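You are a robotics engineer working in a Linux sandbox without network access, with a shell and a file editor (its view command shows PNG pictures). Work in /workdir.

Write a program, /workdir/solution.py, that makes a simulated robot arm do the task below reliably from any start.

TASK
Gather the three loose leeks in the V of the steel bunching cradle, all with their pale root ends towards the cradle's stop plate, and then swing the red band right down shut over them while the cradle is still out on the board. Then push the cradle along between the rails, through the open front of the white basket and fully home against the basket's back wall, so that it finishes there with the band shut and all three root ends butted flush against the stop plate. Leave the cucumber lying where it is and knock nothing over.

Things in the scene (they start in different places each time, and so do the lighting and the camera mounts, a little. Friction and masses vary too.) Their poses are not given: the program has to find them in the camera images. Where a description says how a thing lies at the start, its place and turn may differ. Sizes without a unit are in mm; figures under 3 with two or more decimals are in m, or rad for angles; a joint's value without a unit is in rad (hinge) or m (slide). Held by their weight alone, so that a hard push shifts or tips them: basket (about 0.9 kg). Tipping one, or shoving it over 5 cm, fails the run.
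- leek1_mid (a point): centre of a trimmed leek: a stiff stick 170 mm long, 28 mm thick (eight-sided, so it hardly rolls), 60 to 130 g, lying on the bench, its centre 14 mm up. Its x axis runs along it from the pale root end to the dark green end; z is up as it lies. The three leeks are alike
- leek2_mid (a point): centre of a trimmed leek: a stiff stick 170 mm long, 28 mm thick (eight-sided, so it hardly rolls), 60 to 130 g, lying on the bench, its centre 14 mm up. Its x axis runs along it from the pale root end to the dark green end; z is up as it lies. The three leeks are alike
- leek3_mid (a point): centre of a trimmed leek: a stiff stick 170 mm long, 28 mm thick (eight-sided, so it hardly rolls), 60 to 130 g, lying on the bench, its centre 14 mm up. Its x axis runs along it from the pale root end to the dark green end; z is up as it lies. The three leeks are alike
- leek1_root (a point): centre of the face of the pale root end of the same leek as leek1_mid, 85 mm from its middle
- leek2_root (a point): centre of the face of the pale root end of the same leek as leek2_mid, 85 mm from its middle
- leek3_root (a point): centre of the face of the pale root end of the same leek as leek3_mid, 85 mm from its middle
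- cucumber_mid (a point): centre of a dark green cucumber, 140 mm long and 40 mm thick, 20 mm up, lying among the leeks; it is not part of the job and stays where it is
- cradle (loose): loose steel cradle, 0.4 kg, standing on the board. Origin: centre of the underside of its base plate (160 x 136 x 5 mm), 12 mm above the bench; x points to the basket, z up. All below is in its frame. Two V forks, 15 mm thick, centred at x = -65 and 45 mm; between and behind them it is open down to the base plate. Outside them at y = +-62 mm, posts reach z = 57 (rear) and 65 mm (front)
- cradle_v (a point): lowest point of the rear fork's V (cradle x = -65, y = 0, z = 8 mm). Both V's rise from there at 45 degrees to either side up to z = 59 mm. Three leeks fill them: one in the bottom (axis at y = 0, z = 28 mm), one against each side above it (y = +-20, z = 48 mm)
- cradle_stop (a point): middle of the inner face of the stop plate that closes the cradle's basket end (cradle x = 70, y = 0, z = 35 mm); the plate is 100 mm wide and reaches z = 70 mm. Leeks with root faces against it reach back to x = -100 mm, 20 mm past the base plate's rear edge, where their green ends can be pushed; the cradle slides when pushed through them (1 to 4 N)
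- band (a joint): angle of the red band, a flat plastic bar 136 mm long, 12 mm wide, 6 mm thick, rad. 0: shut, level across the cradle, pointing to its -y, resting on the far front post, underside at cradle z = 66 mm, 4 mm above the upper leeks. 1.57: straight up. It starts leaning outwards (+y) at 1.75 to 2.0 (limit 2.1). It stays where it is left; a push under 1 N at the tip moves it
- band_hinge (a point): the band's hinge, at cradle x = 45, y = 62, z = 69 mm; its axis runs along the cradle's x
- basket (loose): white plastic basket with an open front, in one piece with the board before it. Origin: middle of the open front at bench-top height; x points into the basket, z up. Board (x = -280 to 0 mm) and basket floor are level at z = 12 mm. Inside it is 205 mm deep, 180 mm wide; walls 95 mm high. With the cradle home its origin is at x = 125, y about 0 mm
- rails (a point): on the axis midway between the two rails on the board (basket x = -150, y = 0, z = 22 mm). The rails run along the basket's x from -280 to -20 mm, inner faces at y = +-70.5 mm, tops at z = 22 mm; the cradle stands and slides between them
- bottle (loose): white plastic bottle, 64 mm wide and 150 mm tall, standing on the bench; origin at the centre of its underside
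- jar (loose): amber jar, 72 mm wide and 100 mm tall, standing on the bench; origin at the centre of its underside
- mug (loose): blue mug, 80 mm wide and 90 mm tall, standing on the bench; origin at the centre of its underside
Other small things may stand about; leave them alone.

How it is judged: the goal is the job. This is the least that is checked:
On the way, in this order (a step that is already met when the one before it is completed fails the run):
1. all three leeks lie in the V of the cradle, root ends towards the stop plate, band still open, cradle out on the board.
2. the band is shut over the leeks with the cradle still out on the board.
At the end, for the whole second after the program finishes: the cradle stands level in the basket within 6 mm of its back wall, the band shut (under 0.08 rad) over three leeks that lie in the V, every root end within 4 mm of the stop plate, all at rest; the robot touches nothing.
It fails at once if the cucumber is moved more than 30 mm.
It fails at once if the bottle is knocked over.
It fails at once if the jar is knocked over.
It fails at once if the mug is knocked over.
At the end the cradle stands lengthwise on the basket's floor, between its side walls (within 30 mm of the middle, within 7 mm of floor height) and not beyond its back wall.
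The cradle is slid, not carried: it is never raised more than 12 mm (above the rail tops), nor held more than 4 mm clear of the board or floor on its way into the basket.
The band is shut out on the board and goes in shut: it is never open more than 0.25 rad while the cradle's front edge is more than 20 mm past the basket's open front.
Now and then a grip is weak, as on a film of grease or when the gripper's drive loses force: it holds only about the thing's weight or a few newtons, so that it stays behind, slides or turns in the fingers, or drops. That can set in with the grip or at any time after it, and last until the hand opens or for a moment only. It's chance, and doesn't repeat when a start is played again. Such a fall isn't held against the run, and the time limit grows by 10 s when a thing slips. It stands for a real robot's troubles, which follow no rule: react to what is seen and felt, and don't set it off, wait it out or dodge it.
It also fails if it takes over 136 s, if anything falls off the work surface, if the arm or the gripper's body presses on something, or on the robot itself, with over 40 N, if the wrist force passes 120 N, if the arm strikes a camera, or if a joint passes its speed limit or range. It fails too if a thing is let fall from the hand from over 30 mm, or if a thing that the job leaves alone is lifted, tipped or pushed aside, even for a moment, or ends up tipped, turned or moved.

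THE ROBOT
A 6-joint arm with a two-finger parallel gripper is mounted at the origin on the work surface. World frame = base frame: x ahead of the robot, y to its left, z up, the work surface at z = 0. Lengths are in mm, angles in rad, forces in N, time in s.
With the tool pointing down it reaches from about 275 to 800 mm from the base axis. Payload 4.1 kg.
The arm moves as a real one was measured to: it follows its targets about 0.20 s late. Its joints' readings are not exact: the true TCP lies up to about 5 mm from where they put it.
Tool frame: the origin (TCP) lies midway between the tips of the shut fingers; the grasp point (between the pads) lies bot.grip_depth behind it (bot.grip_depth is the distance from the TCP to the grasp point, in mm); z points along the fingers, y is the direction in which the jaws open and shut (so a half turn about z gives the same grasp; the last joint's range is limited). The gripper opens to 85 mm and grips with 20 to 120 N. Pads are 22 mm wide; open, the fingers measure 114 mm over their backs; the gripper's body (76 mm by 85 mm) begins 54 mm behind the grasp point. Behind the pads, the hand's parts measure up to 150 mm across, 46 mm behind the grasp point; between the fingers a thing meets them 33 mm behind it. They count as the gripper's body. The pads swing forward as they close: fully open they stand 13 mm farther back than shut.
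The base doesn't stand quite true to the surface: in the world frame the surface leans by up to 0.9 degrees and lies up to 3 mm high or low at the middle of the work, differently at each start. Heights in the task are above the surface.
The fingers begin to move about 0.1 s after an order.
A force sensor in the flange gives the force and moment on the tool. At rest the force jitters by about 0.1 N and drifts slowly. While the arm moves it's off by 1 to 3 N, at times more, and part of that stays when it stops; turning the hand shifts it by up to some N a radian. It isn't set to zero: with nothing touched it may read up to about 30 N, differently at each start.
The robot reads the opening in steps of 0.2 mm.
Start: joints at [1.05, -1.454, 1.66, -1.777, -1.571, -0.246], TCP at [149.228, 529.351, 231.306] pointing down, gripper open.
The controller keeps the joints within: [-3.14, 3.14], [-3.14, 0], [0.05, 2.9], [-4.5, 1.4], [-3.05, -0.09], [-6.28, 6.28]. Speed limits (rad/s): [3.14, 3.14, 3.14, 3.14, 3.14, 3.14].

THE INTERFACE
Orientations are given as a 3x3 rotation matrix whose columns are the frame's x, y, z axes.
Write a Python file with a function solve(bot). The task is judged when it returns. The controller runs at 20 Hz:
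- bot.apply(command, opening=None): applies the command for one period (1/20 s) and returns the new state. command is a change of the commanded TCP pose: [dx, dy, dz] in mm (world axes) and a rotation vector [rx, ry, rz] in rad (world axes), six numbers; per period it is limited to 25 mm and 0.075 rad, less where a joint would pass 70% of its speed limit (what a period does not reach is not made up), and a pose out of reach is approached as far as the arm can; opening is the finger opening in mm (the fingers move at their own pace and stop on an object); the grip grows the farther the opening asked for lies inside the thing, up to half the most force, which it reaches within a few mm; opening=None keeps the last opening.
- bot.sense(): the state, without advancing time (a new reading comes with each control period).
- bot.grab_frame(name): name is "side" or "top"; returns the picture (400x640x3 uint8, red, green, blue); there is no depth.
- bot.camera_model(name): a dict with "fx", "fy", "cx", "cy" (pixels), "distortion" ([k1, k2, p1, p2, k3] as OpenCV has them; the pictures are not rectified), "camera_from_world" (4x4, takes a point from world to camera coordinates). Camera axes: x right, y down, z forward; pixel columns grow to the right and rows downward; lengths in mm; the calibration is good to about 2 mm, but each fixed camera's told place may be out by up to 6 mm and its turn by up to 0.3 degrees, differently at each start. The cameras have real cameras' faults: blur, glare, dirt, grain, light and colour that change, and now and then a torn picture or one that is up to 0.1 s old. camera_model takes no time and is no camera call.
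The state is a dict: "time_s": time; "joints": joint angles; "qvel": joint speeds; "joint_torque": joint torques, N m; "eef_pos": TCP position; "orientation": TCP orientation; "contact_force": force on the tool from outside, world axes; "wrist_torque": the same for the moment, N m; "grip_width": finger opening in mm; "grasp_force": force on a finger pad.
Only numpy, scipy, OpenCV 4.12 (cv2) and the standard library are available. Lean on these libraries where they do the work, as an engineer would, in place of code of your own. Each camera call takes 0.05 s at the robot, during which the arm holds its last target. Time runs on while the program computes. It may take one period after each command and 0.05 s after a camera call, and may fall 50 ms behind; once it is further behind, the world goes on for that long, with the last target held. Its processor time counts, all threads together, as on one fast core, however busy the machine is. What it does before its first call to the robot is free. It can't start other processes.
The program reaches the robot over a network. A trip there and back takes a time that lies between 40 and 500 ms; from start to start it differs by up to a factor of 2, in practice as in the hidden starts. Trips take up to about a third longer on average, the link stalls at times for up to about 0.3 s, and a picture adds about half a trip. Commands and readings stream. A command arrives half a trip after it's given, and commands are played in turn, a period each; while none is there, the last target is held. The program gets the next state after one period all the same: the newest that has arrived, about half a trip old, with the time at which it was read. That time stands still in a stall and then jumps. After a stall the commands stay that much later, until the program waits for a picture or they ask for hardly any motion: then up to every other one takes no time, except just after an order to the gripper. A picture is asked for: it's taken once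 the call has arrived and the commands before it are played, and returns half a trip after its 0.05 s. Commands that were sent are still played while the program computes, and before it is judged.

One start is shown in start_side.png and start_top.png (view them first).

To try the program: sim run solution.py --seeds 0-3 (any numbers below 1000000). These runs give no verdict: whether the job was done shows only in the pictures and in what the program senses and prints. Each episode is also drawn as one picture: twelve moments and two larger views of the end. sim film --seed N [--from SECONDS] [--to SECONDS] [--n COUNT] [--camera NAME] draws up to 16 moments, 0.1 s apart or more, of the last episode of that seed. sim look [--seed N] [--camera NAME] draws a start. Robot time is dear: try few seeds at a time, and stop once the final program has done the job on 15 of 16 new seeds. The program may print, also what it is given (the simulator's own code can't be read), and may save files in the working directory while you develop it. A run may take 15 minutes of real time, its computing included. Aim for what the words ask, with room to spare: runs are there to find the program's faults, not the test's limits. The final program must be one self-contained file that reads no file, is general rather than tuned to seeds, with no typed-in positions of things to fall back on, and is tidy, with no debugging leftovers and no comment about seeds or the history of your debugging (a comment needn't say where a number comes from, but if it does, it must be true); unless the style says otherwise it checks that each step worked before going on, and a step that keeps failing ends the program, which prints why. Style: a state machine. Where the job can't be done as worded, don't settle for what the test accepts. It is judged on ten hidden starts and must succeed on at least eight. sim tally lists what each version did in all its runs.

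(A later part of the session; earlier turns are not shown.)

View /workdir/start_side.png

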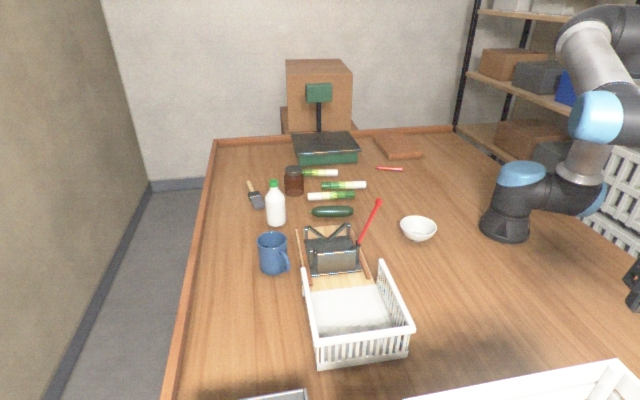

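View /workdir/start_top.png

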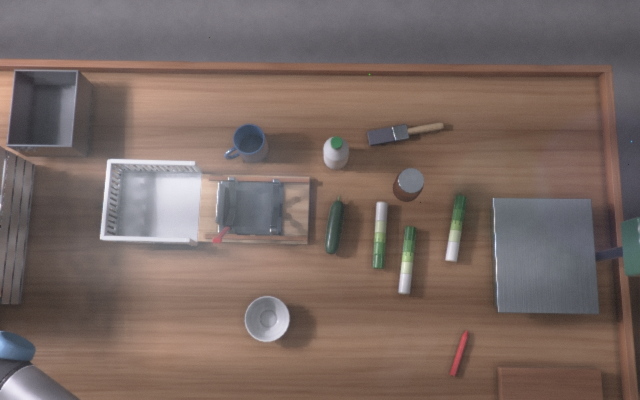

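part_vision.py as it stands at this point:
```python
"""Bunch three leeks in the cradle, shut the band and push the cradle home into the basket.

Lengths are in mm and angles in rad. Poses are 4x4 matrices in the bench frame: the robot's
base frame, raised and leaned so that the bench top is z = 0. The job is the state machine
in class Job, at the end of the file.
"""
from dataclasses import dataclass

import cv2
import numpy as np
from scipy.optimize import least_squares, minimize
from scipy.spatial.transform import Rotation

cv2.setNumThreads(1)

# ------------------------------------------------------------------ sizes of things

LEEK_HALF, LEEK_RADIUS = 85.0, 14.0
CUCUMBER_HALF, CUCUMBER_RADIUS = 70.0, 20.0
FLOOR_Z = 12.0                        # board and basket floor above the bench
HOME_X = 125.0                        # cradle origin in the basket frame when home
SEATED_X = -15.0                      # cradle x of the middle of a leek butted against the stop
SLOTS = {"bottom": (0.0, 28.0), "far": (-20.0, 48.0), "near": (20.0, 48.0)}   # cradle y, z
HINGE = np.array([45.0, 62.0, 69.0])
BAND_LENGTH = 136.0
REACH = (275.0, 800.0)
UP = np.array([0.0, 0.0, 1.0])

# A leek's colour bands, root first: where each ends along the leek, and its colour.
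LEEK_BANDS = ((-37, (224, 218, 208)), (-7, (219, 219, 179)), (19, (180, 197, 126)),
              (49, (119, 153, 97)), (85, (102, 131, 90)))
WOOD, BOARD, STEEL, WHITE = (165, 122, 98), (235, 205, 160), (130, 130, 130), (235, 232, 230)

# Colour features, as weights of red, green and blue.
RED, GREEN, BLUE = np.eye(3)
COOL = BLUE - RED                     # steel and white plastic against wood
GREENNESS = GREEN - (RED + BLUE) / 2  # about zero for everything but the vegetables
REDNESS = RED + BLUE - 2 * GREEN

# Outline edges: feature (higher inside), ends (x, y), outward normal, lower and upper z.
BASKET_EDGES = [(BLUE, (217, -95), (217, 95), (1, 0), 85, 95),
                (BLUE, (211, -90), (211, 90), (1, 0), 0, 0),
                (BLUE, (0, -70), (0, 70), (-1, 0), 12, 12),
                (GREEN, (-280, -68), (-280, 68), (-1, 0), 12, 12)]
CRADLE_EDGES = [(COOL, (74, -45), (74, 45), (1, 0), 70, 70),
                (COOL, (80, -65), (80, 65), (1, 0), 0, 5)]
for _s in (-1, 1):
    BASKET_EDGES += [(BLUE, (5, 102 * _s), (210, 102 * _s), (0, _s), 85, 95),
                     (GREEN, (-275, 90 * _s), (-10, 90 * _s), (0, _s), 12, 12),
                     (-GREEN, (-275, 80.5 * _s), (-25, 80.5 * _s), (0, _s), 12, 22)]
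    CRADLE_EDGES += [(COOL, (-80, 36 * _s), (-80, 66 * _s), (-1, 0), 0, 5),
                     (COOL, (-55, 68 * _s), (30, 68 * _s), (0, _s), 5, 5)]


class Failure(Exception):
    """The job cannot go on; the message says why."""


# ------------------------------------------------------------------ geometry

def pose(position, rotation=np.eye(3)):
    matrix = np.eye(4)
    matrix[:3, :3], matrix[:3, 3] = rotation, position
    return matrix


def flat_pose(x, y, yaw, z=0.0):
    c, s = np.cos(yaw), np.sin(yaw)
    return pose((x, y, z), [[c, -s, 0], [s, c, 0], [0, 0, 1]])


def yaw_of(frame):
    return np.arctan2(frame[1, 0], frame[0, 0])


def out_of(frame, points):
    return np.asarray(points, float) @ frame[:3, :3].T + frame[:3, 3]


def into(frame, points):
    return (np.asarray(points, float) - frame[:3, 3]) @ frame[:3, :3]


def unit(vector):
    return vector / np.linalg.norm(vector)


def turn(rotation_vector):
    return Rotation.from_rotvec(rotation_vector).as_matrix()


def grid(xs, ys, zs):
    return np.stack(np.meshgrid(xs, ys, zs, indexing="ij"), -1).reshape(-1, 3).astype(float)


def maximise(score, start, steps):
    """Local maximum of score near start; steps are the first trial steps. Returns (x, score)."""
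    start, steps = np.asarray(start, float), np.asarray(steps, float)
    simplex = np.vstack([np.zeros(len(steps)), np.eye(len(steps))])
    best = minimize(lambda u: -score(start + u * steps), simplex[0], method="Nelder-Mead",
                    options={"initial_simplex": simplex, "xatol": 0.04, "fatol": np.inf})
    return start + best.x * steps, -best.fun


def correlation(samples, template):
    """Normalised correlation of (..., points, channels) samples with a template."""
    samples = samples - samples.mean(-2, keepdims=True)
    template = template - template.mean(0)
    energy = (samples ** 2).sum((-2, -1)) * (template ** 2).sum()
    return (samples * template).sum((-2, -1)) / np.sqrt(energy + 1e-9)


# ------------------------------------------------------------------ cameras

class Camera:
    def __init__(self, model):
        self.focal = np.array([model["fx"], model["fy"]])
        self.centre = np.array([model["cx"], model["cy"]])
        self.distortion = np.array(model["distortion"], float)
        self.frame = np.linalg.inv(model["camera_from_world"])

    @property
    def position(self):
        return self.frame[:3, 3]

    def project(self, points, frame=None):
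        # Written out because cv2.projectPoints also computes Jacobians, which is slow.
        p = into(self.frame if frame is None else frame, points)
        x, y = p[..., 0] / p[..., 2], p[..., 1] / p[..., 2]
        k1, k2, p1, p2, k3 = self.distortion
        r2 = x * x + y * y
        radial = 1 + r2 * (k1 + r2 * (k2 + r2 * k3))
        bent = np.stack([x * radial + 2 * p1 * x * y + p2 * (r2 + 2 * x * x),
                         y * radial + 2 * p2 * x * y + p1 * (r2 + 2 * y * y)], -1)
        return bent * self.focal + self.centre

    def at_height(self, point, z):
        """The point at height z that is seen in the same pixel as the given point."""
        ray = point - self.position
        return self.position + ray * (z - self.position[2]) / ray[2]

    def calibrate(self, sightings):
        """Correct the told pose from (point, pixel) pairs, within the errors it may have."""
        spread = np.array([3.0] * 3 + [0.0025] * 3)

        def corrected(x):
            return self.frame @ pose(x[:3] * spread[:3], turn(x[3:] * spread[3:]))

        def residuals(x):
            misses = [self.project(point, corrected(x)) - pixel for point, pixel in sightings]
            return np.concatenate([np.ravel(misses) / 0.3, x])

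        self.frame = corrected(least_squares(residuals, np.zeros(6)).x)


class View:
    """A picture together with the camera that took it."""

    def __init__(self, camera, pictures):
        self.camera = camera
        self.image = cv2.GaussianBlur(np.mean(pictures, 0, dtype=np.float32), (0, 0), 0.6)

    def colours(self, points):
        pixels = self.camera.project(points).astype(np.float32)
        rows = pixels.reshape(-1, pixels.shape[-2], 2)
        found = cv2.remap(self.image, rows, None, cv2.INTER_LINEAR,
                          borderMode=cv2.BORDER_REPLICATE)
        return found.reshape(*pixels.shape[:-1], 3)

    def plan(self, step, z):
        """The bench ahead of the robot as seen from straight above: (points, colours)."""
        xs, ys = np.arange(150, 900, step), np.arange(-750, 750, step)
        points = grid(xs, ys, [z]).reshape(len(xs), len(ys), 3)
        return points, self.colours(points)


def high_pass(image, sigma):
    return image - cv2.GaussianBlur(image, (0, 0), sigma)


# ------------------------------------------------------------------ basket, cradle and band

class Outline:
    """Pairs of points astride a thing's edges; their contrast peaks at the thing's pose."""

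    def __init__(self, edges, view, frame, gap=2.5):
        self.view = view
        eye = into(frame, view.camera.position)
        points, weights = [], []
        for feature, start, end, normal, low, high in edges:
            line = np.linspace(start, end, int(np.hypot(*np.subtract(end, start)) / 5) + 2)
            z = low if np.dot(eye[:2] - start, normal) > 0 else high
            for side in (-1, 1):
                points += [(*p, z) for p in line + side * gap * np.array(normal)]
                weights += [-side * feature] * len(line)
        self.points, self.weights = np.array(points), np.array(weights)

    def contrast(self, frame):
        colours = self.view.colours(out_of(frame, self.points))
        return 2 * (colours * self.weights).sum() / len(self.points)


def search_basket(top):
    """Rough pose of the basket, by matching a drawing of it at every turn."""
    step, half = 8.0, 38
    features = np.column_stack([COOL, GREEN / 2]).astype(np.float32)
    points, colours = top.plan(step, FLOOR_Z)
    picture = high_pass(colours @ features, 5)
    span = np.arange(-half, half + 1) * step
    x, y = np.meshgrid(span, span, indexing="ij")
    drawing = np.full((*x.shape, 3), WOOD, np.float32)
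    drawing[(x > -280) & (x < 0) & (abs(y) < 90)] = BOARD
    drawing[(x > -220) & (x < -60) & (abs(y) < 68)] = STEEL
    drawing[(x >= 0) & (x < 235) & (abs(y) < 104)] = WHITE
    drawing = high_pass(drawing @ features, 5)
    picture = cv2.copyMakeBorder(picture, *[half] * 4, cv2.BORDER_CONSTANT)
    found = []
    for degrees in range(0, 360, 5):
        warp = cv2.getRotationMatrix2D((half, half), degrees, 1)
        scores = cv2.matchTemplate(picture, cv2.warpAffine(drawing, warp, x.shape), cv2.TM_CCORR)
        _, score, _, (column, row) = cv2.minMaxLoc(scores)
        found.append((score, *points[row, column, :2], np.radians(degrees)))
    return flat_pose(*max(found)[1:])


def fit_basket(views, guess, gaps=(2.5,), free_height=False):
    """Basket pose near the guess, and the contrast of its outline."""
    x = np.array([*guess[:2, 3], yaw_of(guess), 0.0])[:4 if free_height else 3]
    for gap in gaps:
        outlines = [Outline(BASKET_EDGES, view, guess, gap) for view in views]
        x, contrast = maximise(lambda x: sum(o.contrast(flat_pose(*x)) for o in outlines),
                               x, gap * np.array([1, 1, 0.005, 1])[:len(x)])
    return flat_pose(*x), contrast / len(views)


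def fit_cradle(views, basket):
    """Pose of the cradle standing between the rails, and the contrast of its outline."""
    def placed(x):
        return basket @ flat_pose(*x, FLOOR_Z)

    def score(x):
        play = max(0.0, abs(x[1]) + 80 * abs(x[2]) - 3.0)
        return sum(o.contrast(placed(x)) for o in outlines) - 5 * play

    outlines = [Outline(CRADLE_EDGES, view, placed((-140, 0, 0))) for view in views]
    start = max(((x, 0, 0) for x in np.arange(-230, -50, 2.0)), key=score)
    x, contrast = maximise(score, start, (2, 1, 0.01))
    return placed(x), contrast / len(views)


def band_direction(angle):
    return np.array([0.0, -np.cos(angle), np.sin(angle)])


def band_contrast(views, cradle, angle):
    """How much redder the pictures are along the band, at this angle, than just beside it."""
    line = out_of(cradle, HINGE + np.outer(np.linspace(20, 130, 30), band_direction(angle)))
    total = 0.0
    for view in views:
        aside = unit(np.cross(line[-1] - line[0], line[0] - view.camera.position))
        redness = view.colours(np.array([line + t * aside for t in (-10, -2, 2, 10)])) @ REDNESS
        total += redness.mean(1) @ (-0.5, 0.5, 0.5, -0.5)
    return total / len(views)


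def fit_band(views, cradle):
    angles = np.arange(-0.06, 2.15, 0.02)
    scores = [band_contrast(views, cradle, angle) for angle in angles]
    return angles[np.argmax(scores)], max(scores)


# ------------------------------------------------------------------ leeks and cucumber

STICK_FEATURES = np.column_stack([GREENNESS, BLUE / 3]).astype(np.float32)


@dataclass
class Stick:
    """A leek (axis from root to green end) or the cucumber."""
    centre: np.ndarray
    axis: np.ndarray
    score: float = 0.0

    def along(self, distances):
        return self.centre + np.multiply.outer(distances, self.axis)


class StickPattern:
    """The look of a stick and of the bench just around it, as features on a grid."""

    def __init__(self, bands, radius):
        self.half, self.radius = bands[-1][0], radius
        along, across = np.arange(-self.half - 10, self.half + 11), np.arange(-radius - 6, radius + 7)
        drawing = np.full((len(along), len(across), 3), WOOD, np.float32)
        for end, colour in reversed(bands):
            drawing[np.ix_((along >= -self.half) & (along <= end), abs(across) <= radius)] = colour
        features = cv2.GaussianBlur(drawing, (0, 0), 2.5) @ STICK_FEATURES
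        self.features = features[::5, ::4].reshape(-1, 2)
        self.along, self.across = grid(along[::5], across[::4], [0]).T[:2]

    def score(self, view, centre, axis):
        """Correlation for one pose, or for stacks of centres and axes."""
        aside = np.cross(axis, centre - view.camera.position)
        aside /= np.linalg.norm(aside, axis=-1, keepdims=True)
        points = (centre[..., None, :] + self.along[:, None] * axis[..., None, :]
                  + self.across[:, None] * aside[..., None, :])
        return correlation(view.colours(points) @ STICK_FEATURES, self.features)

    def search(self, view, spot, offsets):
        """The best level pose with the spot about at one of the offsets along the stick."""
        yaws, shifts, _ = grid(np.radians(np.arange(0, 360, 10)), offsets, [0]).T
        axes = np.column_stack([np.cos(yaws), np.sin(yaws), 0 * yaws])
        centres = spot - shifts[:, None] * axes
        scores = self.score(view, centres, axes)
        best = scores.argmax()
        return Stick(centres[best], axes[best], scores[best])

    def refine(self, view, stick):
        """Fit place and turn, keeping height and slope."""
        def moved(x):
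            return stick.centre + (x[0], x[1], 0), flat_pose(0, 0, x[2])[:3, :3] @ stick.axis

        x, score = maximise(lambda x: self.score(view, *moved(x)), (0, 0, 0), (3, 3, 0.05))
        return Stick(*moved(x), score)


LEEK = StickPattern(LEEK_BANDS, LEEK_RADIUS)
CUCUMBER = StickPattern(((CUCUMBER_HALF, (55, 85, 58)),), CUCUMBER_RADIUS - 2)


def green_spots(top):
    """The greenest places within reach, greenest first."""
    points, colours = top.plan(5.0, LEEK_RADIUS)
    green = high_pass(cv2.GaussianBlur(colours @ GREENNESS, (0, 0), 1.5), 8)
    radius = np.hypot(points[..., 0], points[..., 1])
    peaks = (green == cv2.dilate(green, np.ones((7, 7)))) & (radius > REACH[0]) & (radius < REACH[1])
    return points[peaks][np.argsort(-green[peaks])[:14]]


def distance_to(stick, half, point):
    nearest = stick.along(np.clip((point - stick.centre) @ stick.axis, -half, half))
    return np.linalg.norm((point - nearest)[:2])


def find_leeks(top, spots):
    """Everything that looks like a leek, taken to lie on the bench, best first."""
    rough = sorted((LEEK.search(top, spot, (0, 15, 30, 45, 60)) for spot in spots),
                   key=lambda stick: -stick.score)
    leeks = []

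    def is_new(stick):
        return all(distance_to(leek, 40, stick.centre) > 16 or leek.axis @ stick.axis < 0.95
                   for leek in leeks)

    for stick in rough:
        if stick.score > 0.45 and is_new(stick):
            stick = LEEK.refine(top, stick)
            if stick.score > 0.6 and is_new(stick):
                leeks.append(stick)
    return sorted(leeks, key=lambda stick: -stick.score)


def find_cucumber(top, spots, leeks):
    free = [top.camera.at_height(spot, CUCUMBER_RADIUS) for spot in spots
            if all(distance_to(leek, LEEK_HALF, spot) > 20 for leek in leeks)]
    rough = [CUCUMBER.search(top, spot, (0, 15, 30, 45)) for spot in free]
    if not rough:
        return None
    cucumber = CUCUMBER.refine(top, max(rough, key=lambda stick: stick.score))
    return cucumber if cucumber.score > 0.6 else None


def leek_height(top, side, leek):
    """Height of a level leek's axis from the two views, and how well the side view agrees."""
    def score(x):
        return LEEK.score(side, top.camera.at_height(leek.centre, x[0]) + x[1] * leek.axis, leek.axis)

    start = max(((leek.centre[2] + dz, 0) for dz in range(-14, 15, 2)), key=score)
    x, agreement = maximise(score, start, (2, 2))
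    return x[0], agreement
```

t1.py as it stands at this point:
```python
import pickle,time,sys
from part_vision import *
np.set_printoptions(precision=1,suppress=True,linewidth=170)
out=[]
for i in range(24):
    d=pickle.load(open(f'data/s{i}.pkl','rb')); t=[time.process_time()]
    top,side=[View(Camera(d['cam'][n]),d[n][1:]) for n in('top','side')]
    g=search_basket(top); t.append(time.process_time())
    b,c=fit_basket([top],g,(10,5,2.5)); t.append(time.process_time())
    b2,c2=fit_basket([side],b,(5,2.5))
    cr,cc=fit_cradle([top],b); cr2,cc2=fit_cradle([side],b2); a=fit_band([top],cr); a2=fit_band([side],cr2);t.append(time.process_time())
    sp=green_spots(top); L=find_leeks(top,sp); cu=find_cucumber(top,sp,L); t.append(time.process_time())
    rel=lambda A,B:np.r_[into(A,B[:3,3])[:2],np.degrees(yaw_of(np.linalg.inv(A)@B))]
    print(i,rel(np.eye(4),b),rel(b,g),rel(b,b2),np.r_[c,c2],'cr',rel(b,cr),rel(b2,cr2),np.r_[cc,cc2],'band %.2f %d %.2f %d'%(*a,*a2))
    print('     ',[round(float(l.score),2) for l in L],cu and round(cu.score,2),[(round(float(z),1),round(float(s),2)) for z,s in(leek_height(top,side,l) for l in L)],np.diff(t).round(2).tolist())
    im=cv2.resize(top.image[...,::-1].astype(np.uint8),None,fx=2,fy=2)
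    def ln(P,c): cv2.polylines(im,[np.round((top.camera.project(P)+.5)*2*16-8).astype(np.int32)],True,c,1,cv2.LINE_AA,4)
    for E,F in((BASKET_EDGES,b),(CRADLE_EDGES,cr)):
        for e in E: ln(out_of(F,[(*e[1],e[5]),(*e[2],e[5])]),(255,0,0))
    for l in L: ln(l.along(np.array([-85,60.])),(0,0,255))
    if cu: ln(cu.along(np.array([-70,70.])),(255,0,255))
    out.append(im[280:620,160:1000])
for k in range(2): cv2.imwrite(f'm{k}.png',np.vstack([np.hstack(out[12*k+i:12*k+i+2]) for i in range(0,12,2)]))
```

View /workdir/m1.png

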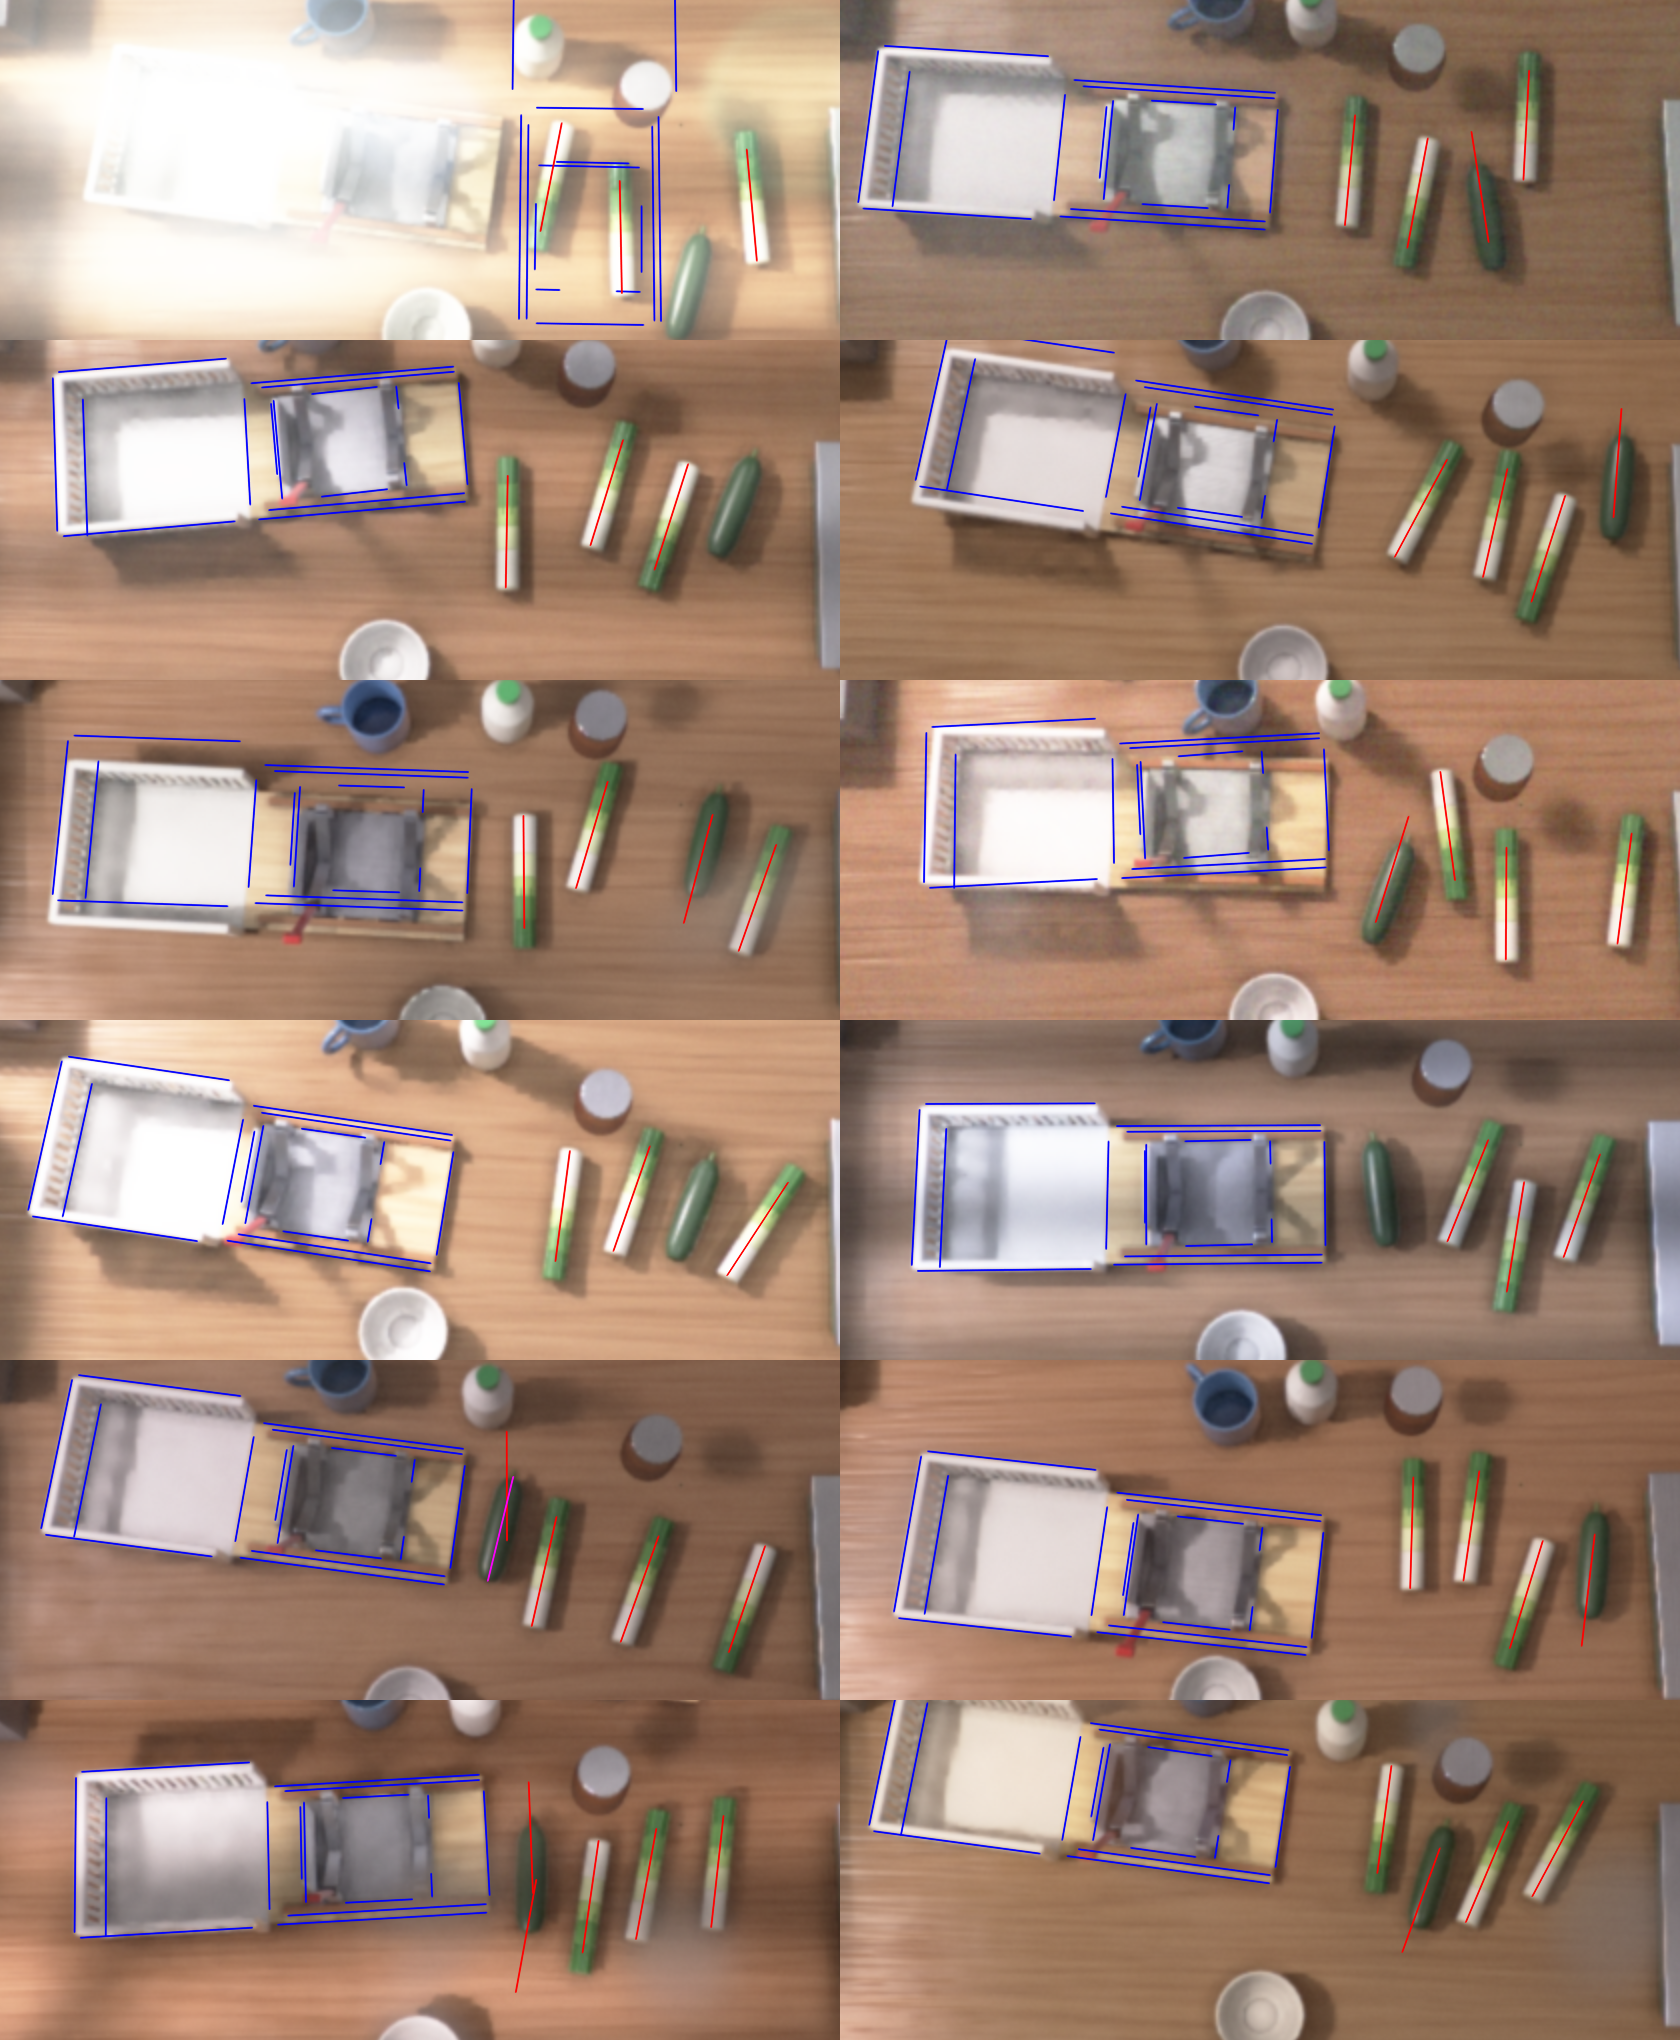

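```bash
cd /workdir; python3 - <<'E'
s=open('part_vision.py').read()
a=s.index('class Outline:'); b=s.index('def fit_cradle')
s=s[:a]+'''class Outline:
    """Pairs of points astride a thing's edges; their contrast peaks at the thing's pose."""

    def __init__(self, edges, views, frame, gap=2.5, spacing=5.0):
        self.parts = []
        for view in views:
            eye = into(frame, view.camera.position)
            points, weights = [], []
            for feature, start, end, normal, low, high in edges:
                line = np.linspace(start, end, int(np.hypot(*np.subtract(end, start)) / spacing) + 2)
                z = low if np.dot(eye[:2] - start, normal) > 0 else high
                for side in (-1, 1):
                    points += [(*p, z) for p in line + side * gap * np.array(normal)]
                    weights += [-side * feature] * len(line)
            self.parts.append((view, np.array(points), 2 * np.array(weights) / len(points)))

    def contrast(self, frame, shifts=np.zeros((1, 3))):
        """Mean contrast with the thing at this pose, for each shift of it."""
        return np.mean([np.tensordot(view.colours(out_of(frame, points) + shifts[:, None]), weights)
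                        for view, points, weights in self.parts], 0)


def basket_guesses(view, count):
    """Rough poses of the basket, by matching a drawing of it at every turn."""
    step, half = 10.0, 30
    features = np.column_stack([COOL, GREEN / 2]).astype(np.float32)
    points, colours = view.plan(step, FLOOR_Z)
    picture = high_pass(colours @ features, 4)
    picture /= np.sqrt(cv2.GaussianBlur((picture ** 2).sum(2), (0, 0), 5) + 25)[..., None]
    picture = cv2.copyMakeBorder(picture, *[half] * 4, cv2.BORDER_CONSTANT)
    span = np.arange(-half, half + 1) * step
    x, y = np.meshgrid(span, span, indexing="ij")
    drawing = np.full((*x.shape, 3), WOOD, np.float32)
    drawing[(x > -280) & (x < 0) & (abs(y) < 90)] = BOARD
    drawing[(x > -210) & (x < -50) & (abs(y) < 68)] = STEEL
    drawing[(x >= 0) & (x < 235) & (abs(y) < 104)] = WHITE
    drawing = high_pass(drawing @ features, 4)
    found = []
    for degrees in range(0, 360, 6):
        warp = cv2.getRotationMatrix2D((half, half), degrees, 1)
        scores = cv2.matchTemplate(picture, cv2.warpAffine(drawing, warp, x.shape), cv2.TM_CCORR)
        _, score, _, (column, row) = cv2.minMaxLoc(scores)
        found.append((score, *points[row, column, :2], np.radians(degrees)))
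    return [flat_pose(*guess[1:]) for guess in sorted(found, reverse=True)[:count]]


def search_basket(views):
    """The guess of either camera that fits both pictures best, after trying poses around it."""
    span = np.arange(-30, 31, 6)
    shifts = grid(span, span, [0])
    found = []
    for guess in (guess for view in views for guess in basket_guesses(view, 2)):
        outline = Outline(BASKET_EDGES, views, guess, gap=5, spacing=25)
        for yaw in yaw_of(guess) + np.radians(np.arange(-4.5, 5, 1.5)):
            scores = outline.contrast(flat_pose(*guess[:2, 3], yaw), shifts)
            found.append((scores.max(), *(guess[:3, 3] + shifts[scores.argmax()])[:2], yaw))
    return flat_pose(*max(found)[1:])


def fit_basket(views, guess, free_height=False):
    """Basket pose near the guess, and the contrast of its outline."""
    x = np.array([*guess[:2, 3], yaw_of(guess), 0.0])[:4 if free_height else 3]
    for gap in (5, 2.5):
        outline = Outline(BASKET_EDGES, views, guess, gap)
        x, contrast = maximise(lambda x: outline.contrast(flat_pose(*x))[0],
                               x, gap * np.array([1, 1, 0.005, 1])[:len(x)])
    return flat_pose(*x), contrast


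'''+s[b:]
s=s.replace('''sum(o.contrast(placed(x)) for o in outlines) - 5 * play''','''outline.contrast(placed(x))[0] - 3 * play''')
s=s.replace('''outlines = [Outline(CRADLE_EDGES, view, placed((-140, 0, 0))) for view in views]''','''outline = Outline(CRADLE_EDGES, views, placed((-140, 0, 0)))''')
s=s.replace('return placed(x), contrast / len(views)','return placed(x), contrast')
s=s.replace('''            if stick.score > 0.6 and is_new(stick):''','''            if stick.score > 0.6 and is_new(stick) and pales_to_root(top, stick):''')
s=s.replace('''def find_leeks(''','''def pales_to_root(top, stick):
    """Whether the stick has a leek's pale middle and white root, which a cucumber lacks."""
    root, middle, end = top.colours(stick.along(np.linspace((-75, -25, 52), (-45, 5, 78), 10).T)).mean(1)
    return middle[1] > 1.2 * end[1] and root[2] > 1.3 * end[2] and middle @ GREENNESS > root @ GREENNESS


def find_leeks(''')
open('part_vision.py','w').write(s)
s=open('t1.py').read()
s=s.replace('search_basket(top)','search_basket([top,side])').replace('fit_basket([top],g,(10,5,2.5))','fit_basket([top],g)').replace('fit_basket([side],b,(5,2.5))','fit_basket([side],b)')
open('t1.py','w').write(s)
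E
python3 t1.py
```

View /workdir/m1.png

```text
0 [517.3 176.5  81.4] [-4.9  2.6  1.1] [-8.1  7.2  0.4] [44.2 41.1] cr [-116.9    1.     0.2] [-113.9    1.7    0.7] [24.8 16.7] band 1.92 44 1.88 81
      [0.94, 0.91, 0.89] None [(13.9, 0.91), (12.5, 0.9), (15.8, 0.92)] [0.29, 0.01, 0.05, 0.21]
1 [492.4 215.6  97.3] [-16.1  -3.6   0.2] [-17.   -6.4   0.4] [32.2 29.8] cr [-134.2   -2.     0.7] [-128.7    1.9    0.3] [26.4 14.5] band 1.88 76 1.84 90
      [0.96, 0.95, 0.92] 0.8 [(23.9, 0.91), (23.6, 0.89), (22.4, 0.81)] [0.28, 0.01, 0.05, 0.2]
2 [549.4 144.   91.6] [ 4.   1.3 -0.1] [ 5.6  1.3 -0.2] [39.8 34.1] cr [-141.     1.2    0.7] [-145.4   -0.7    0. ] [29.6 16.4] band 1.98 54 1.98 79
      [0.94, 0.94, 0.94, 0.63] None [(11.7, 0.81), (16.4, 0.79), (13.3, 0.95), (16.1, 0.48)] [0.29, 0.01, 0.04, 0.2]
3 [514.9 130.2  85.6] [-2.1 -1.2 -0.1] [-5.1  0.   0.9] [34.6 26.3] cr [-145.    -1.1    0.8] [-147.7    0.1   -0.2] [27.6 12.2] band 1.76 56 1.78 70
      [0.94, 0.94, 0.92, 0.61] 0.66 [(10.0, 0.85), (8.7, 0.81), (10.0, 0.84), (15.6, 0.58)] [0.29, 0.01, 0.04, 0.17]
4 [498.2 152.2  82.9] [ 1.8  0.5 -0.4] [ 0.6 -0.3  0.4] [53.4 42.6] cr [-123.8    0.4    0. ] [-123.9    0.9   -1.3] [29.  15.9] band 1.86 46 1.84 71
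      [0.94, 0.94, 0.91] None [(3.1, 0.87), (5.5, 0.91), (5.5, 0.92)] [0.29, 0.01, 0.04, 0.2]
5 [587.2  73.3  82.5] [ 3.  -2.4  0. ] [ 2.3 -5.8  0.4] [33.8 31.2] cr [-121.3   -0.4    0.9] [-125.5   -0.3    0. ] [29.8 14.2] band 1.96 45 1.96 66
      [0.93, 0.93, 0.92, 0.76] None [(14.7, 0.78), (14.3, 0.85), (16.4, 0.94), (23.4, 0.58)] [0.28, 0.01, 0.05, 0.18]
6 [577.9 179.6  87.8] [ 2.5 -4.   0.7] [ 2.9 -2.7  0.1] [34.6 40.9] cr [-107.9   -0.9    0.2] [-110.7    0.7   -0.3] [22.6 15.1] band 1.92 41 1.92 59
      [0.96, 0.94, 0.94, 0.7] None [(15.8, 0.47), (16.8, 0.84), (17.2, 0.91), (21.7, 0.61)] [0.29, 0.01, 0.05, 0.15]
7 [521.8 171.3  94.3] [ 2.7 -0.4  0.2] [ 5.4 -0.8 -0.2] [31.2 18.7] cr [-119.2   -0.7    1.1] [-114.6    0.8    1.3] [24.  10.4] band 1.76 56 1.72 45
      [0.94, 0.93, 0.91] 0.69 [(7.6, 0.89), (7.5, 0.88), (7.0, 0.95)] [0.29, 0.01, 0.05, 0.21]
8 [521.7 189.2  85.4] [-1.2 -0.4  0.1] [-3.8 -0.2  0.3] [50.5 37.5] cr [-136.9    0.7    0.1] [-137.5    0.8   -0.5] [25.1 13.9] band 2.02 52 1.96 77
      [0.96, 0.95, 0.94] 0.79 [(13.0, 0.91), (14.7, 0.93), (13.5, 0.85)] [0.3, 0.01, 0.05, 0.2]
9 [514.8 149.9  94.7] [-1.6  3.  -0.2] [-3.4  6.   0.4] [35.9 33.9] cr [-111.    -0.4    0.8] [-114.9   -0.    -0.2] [24.  14.6] band 1.78 40 1.78 70
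      [0.93, 0.93, 0.93] 0.79 [(22.6, 0.92), (21.3, 0.92), (22.9, 0.93)] [0.29, 0.02, 0.05, 0.2]
10 [562.5 172.5  84.2] [ 1.4  0.6 -0.2] [-2.7 -0.6  0.4] [35.3 34.3] cr [-132.9   -1.3    0.7] [-134.8   -1.3    0.9] [25.9 12.7] band 1.96 80 2.00 72
      [0.96, 0.96, 0.93] None [(25.1, 0.9), (22.1, 0.87), (21.2, 0.94)] [0.29, 0.01, 0.05, 0.21]
11 [581.8 176.7  83.5] [-0.7 -0.3  0.5] [1.3 2.2 0.5] [46.8 37.6] cr [-127.8   -1.1    0.8] [-127.5   -1.1    0.9] [31.4 15.5] band 1.86 46 1.84 57
      [0.94, 0.94, 0.92] 0.7 [(11.0, 0.84), (11.9, 0.78), (12.0, 0.9)] [0.29, 0.01, 0.05, 0.2]
12 [551. 134.  86.] [-1.9 -1.2 -3.5] [-0.9 -2.1 -3.9] [ 6.1 29.2] cr [-140.5    2.7    0.2] [-144.8    1.6   -0.2] [ 2.6 13.9] band 2.08 14 2.02 67
      [0.9, 0.89] None [(18.1, 0.91), (16.4, 0.94)] [0.29, 0.01, 0.05, 0.2]
13 [553.2 205.7  85.6] [-2.1  5.  -0.1] [11.3  8.9  0.2] [32.  30.7] cr [-144.7   -0.3    0.2] [-166.4    1.     0.2] [17.8 14.9] band 1.98 56 1.96 90
      [0.93, 0.93, 0.92] 0.75 [(22.1, 0.67), (22.1, 0.93), (22.4, 0.93)] [0.29, 0.01, 0.05, 0.18]
14 [569.  158.9  96.4] [-1.4 -4.9 -0.4] [-5.2 -7.9 -0.5] [31.9 28.1] cr [-120.6   -0.9    1.3] [-125.5   -0.1    0.6] [24.1 15.8] band 1.88 66 1.92 83
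      [0.93, 0.91, 0.91] None [(20.1, 0.87), (18.1, 0.87), (19.1, 0.87)] [0.29, 0.01, 0.05, 0.18]
15 [563.7 152.   81.9] [-3.9 -0.9  0.6] [-4.3  1.   0.2] [32.7 29.1] cr [-125.2   -1.2    0.3] [-124.5   -1.7   -0.6] [22.4 14.3] band 1.88 56 1.88 64
      [0.94, 0.94, 0.92] 0.62 [(10.4, 0.76), (11.1, 0.92), (13.6, 0.83)] [0.29, 0.01, 0.05, 0.19]
16 [490.7 178.   87.7] [ 0.1 -1.3  0.8] [ 5.  -2.5  0.7] [44.7 21.8] cr [-139.6    0.1    0.5] [-162.9   -0.8   -0. ] [27.2 12.8] band 1.98 46 1.96 74
      [0.95, 0.95, 0.94, 0.8] None [(21.5, 0.89), (24.2, 0.93), (26.2, 0.9), (22.9, 0.55)] [0.29, 0.01, 0.04, 0.18]
17 [577.3 140.3  87.1] [-2.  -4.8 -0.1] [-0.8 -7.1  0.3] [34.1 36.3] cr [-122.1   -1.5    0.8] [-126.5   -0.2    0.6] [26.1 16.2] band 1.76 58 1.76 84
      [0.95, 0.95, 0.94] 0.6 [(22.4, 0.89), (21.2, 0.85), (22.5, 0.85)] [0.29, 0.01, 0.04, 0.19]
18 [516.4 199.   82.7] [-0.8 -1.7 -0.2] [1.  1.1 0.2] [41.6 26.1] cr [-109.5   -0.5    0.6] [-110.3    0.5    0.6] [30.  13.1] band 1.90 81 1.90 71
      [0.93, 0.91, 0.89] None [(9.2, 0.8), (10.9, 0.88), (10.6, 0.76)] [0.29, 0.01, 0.04, 0.19]
19 [501.3 114.1  90.6] [-0.2 -2.7 -0.6] [ 4.6 -8.2 -0.6] [44.6 29. ] cr [-130.2   -1.     1.2] [-133.4   -0.1    0.6] [32.7 14.7] band 1.94 46 1.94 70
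      [0.93, 0.93, 0.91] None [(15.9, 0.93), (18.8, 0.89), (16.7, 0.87)] [0.29, 0.01, 0.05, 0.2]
20 [586.2 162.8  82.6] [ 1.4 -1.6 -0.1] [-10.7  -3.4   0.2] [38.2 38.8] cr [-135.3    0.1    0.1] [-136.6    0.9    1.5] [23.2 17.1] band 1.88 34 1.86 62
      [0.95, 0.95, 0.94, 0.63] 0.68 [(16.4, 0.92), (18.5, 0.93), (19.6, 0.89), (10.5, 0.3)] [0.29, 0.01, 0.05, 0.21]
21 [504.8 133.   82.7] [-1.3  2.7  1.3] [-6.5  9.2 -0. ] [39.8 35.6] cr [-121.2    1.4    0.1] [-126.4    0.3   -1.8] [30.1 13.3] band 2.00 55 2.00 63
      [0.96, 0.95, 0.95] 0.71 [(21.1, 0.91), (20.3, 0.9), (19.1, 0.87)] [0.29, 0.01, 0.05, 0.19]
22 [541.3 144.2  92.6] [-0.2 -0.7  0.4] [2.  1.2 0.4] [34.8 27.6] cr [-127.6   -0.2   -0.3] [-129.4    0.4   -0.2] [20.6 13.2] band 1.78 34 1.76 40
      [0.95, 0.95, 0.94, 0.69, 0.63] None [(16.7, 0.86), (17.1, 0.77), (14.2, 0.88), (17.4, 0.54), (13.4, 0.66)] [0.28, 0.01, 0.04, 0.17]
23 [605.  184.7  83.3] [1.  3.2 0.7] [0.4 3.  0.3] [40.1 42.5] cr [-120.8    1.1   -0.1] [-122.1    2.6    0. ] [23.7 16.5] band 1.96 33 1.94 52
      [0.97, 0.96, 0.95] 0.77 [(22.0, 0.74), (19.9, 0.84), (17.9, 0.85)] [0.28, 0.01, 0.05, 0.19]
```

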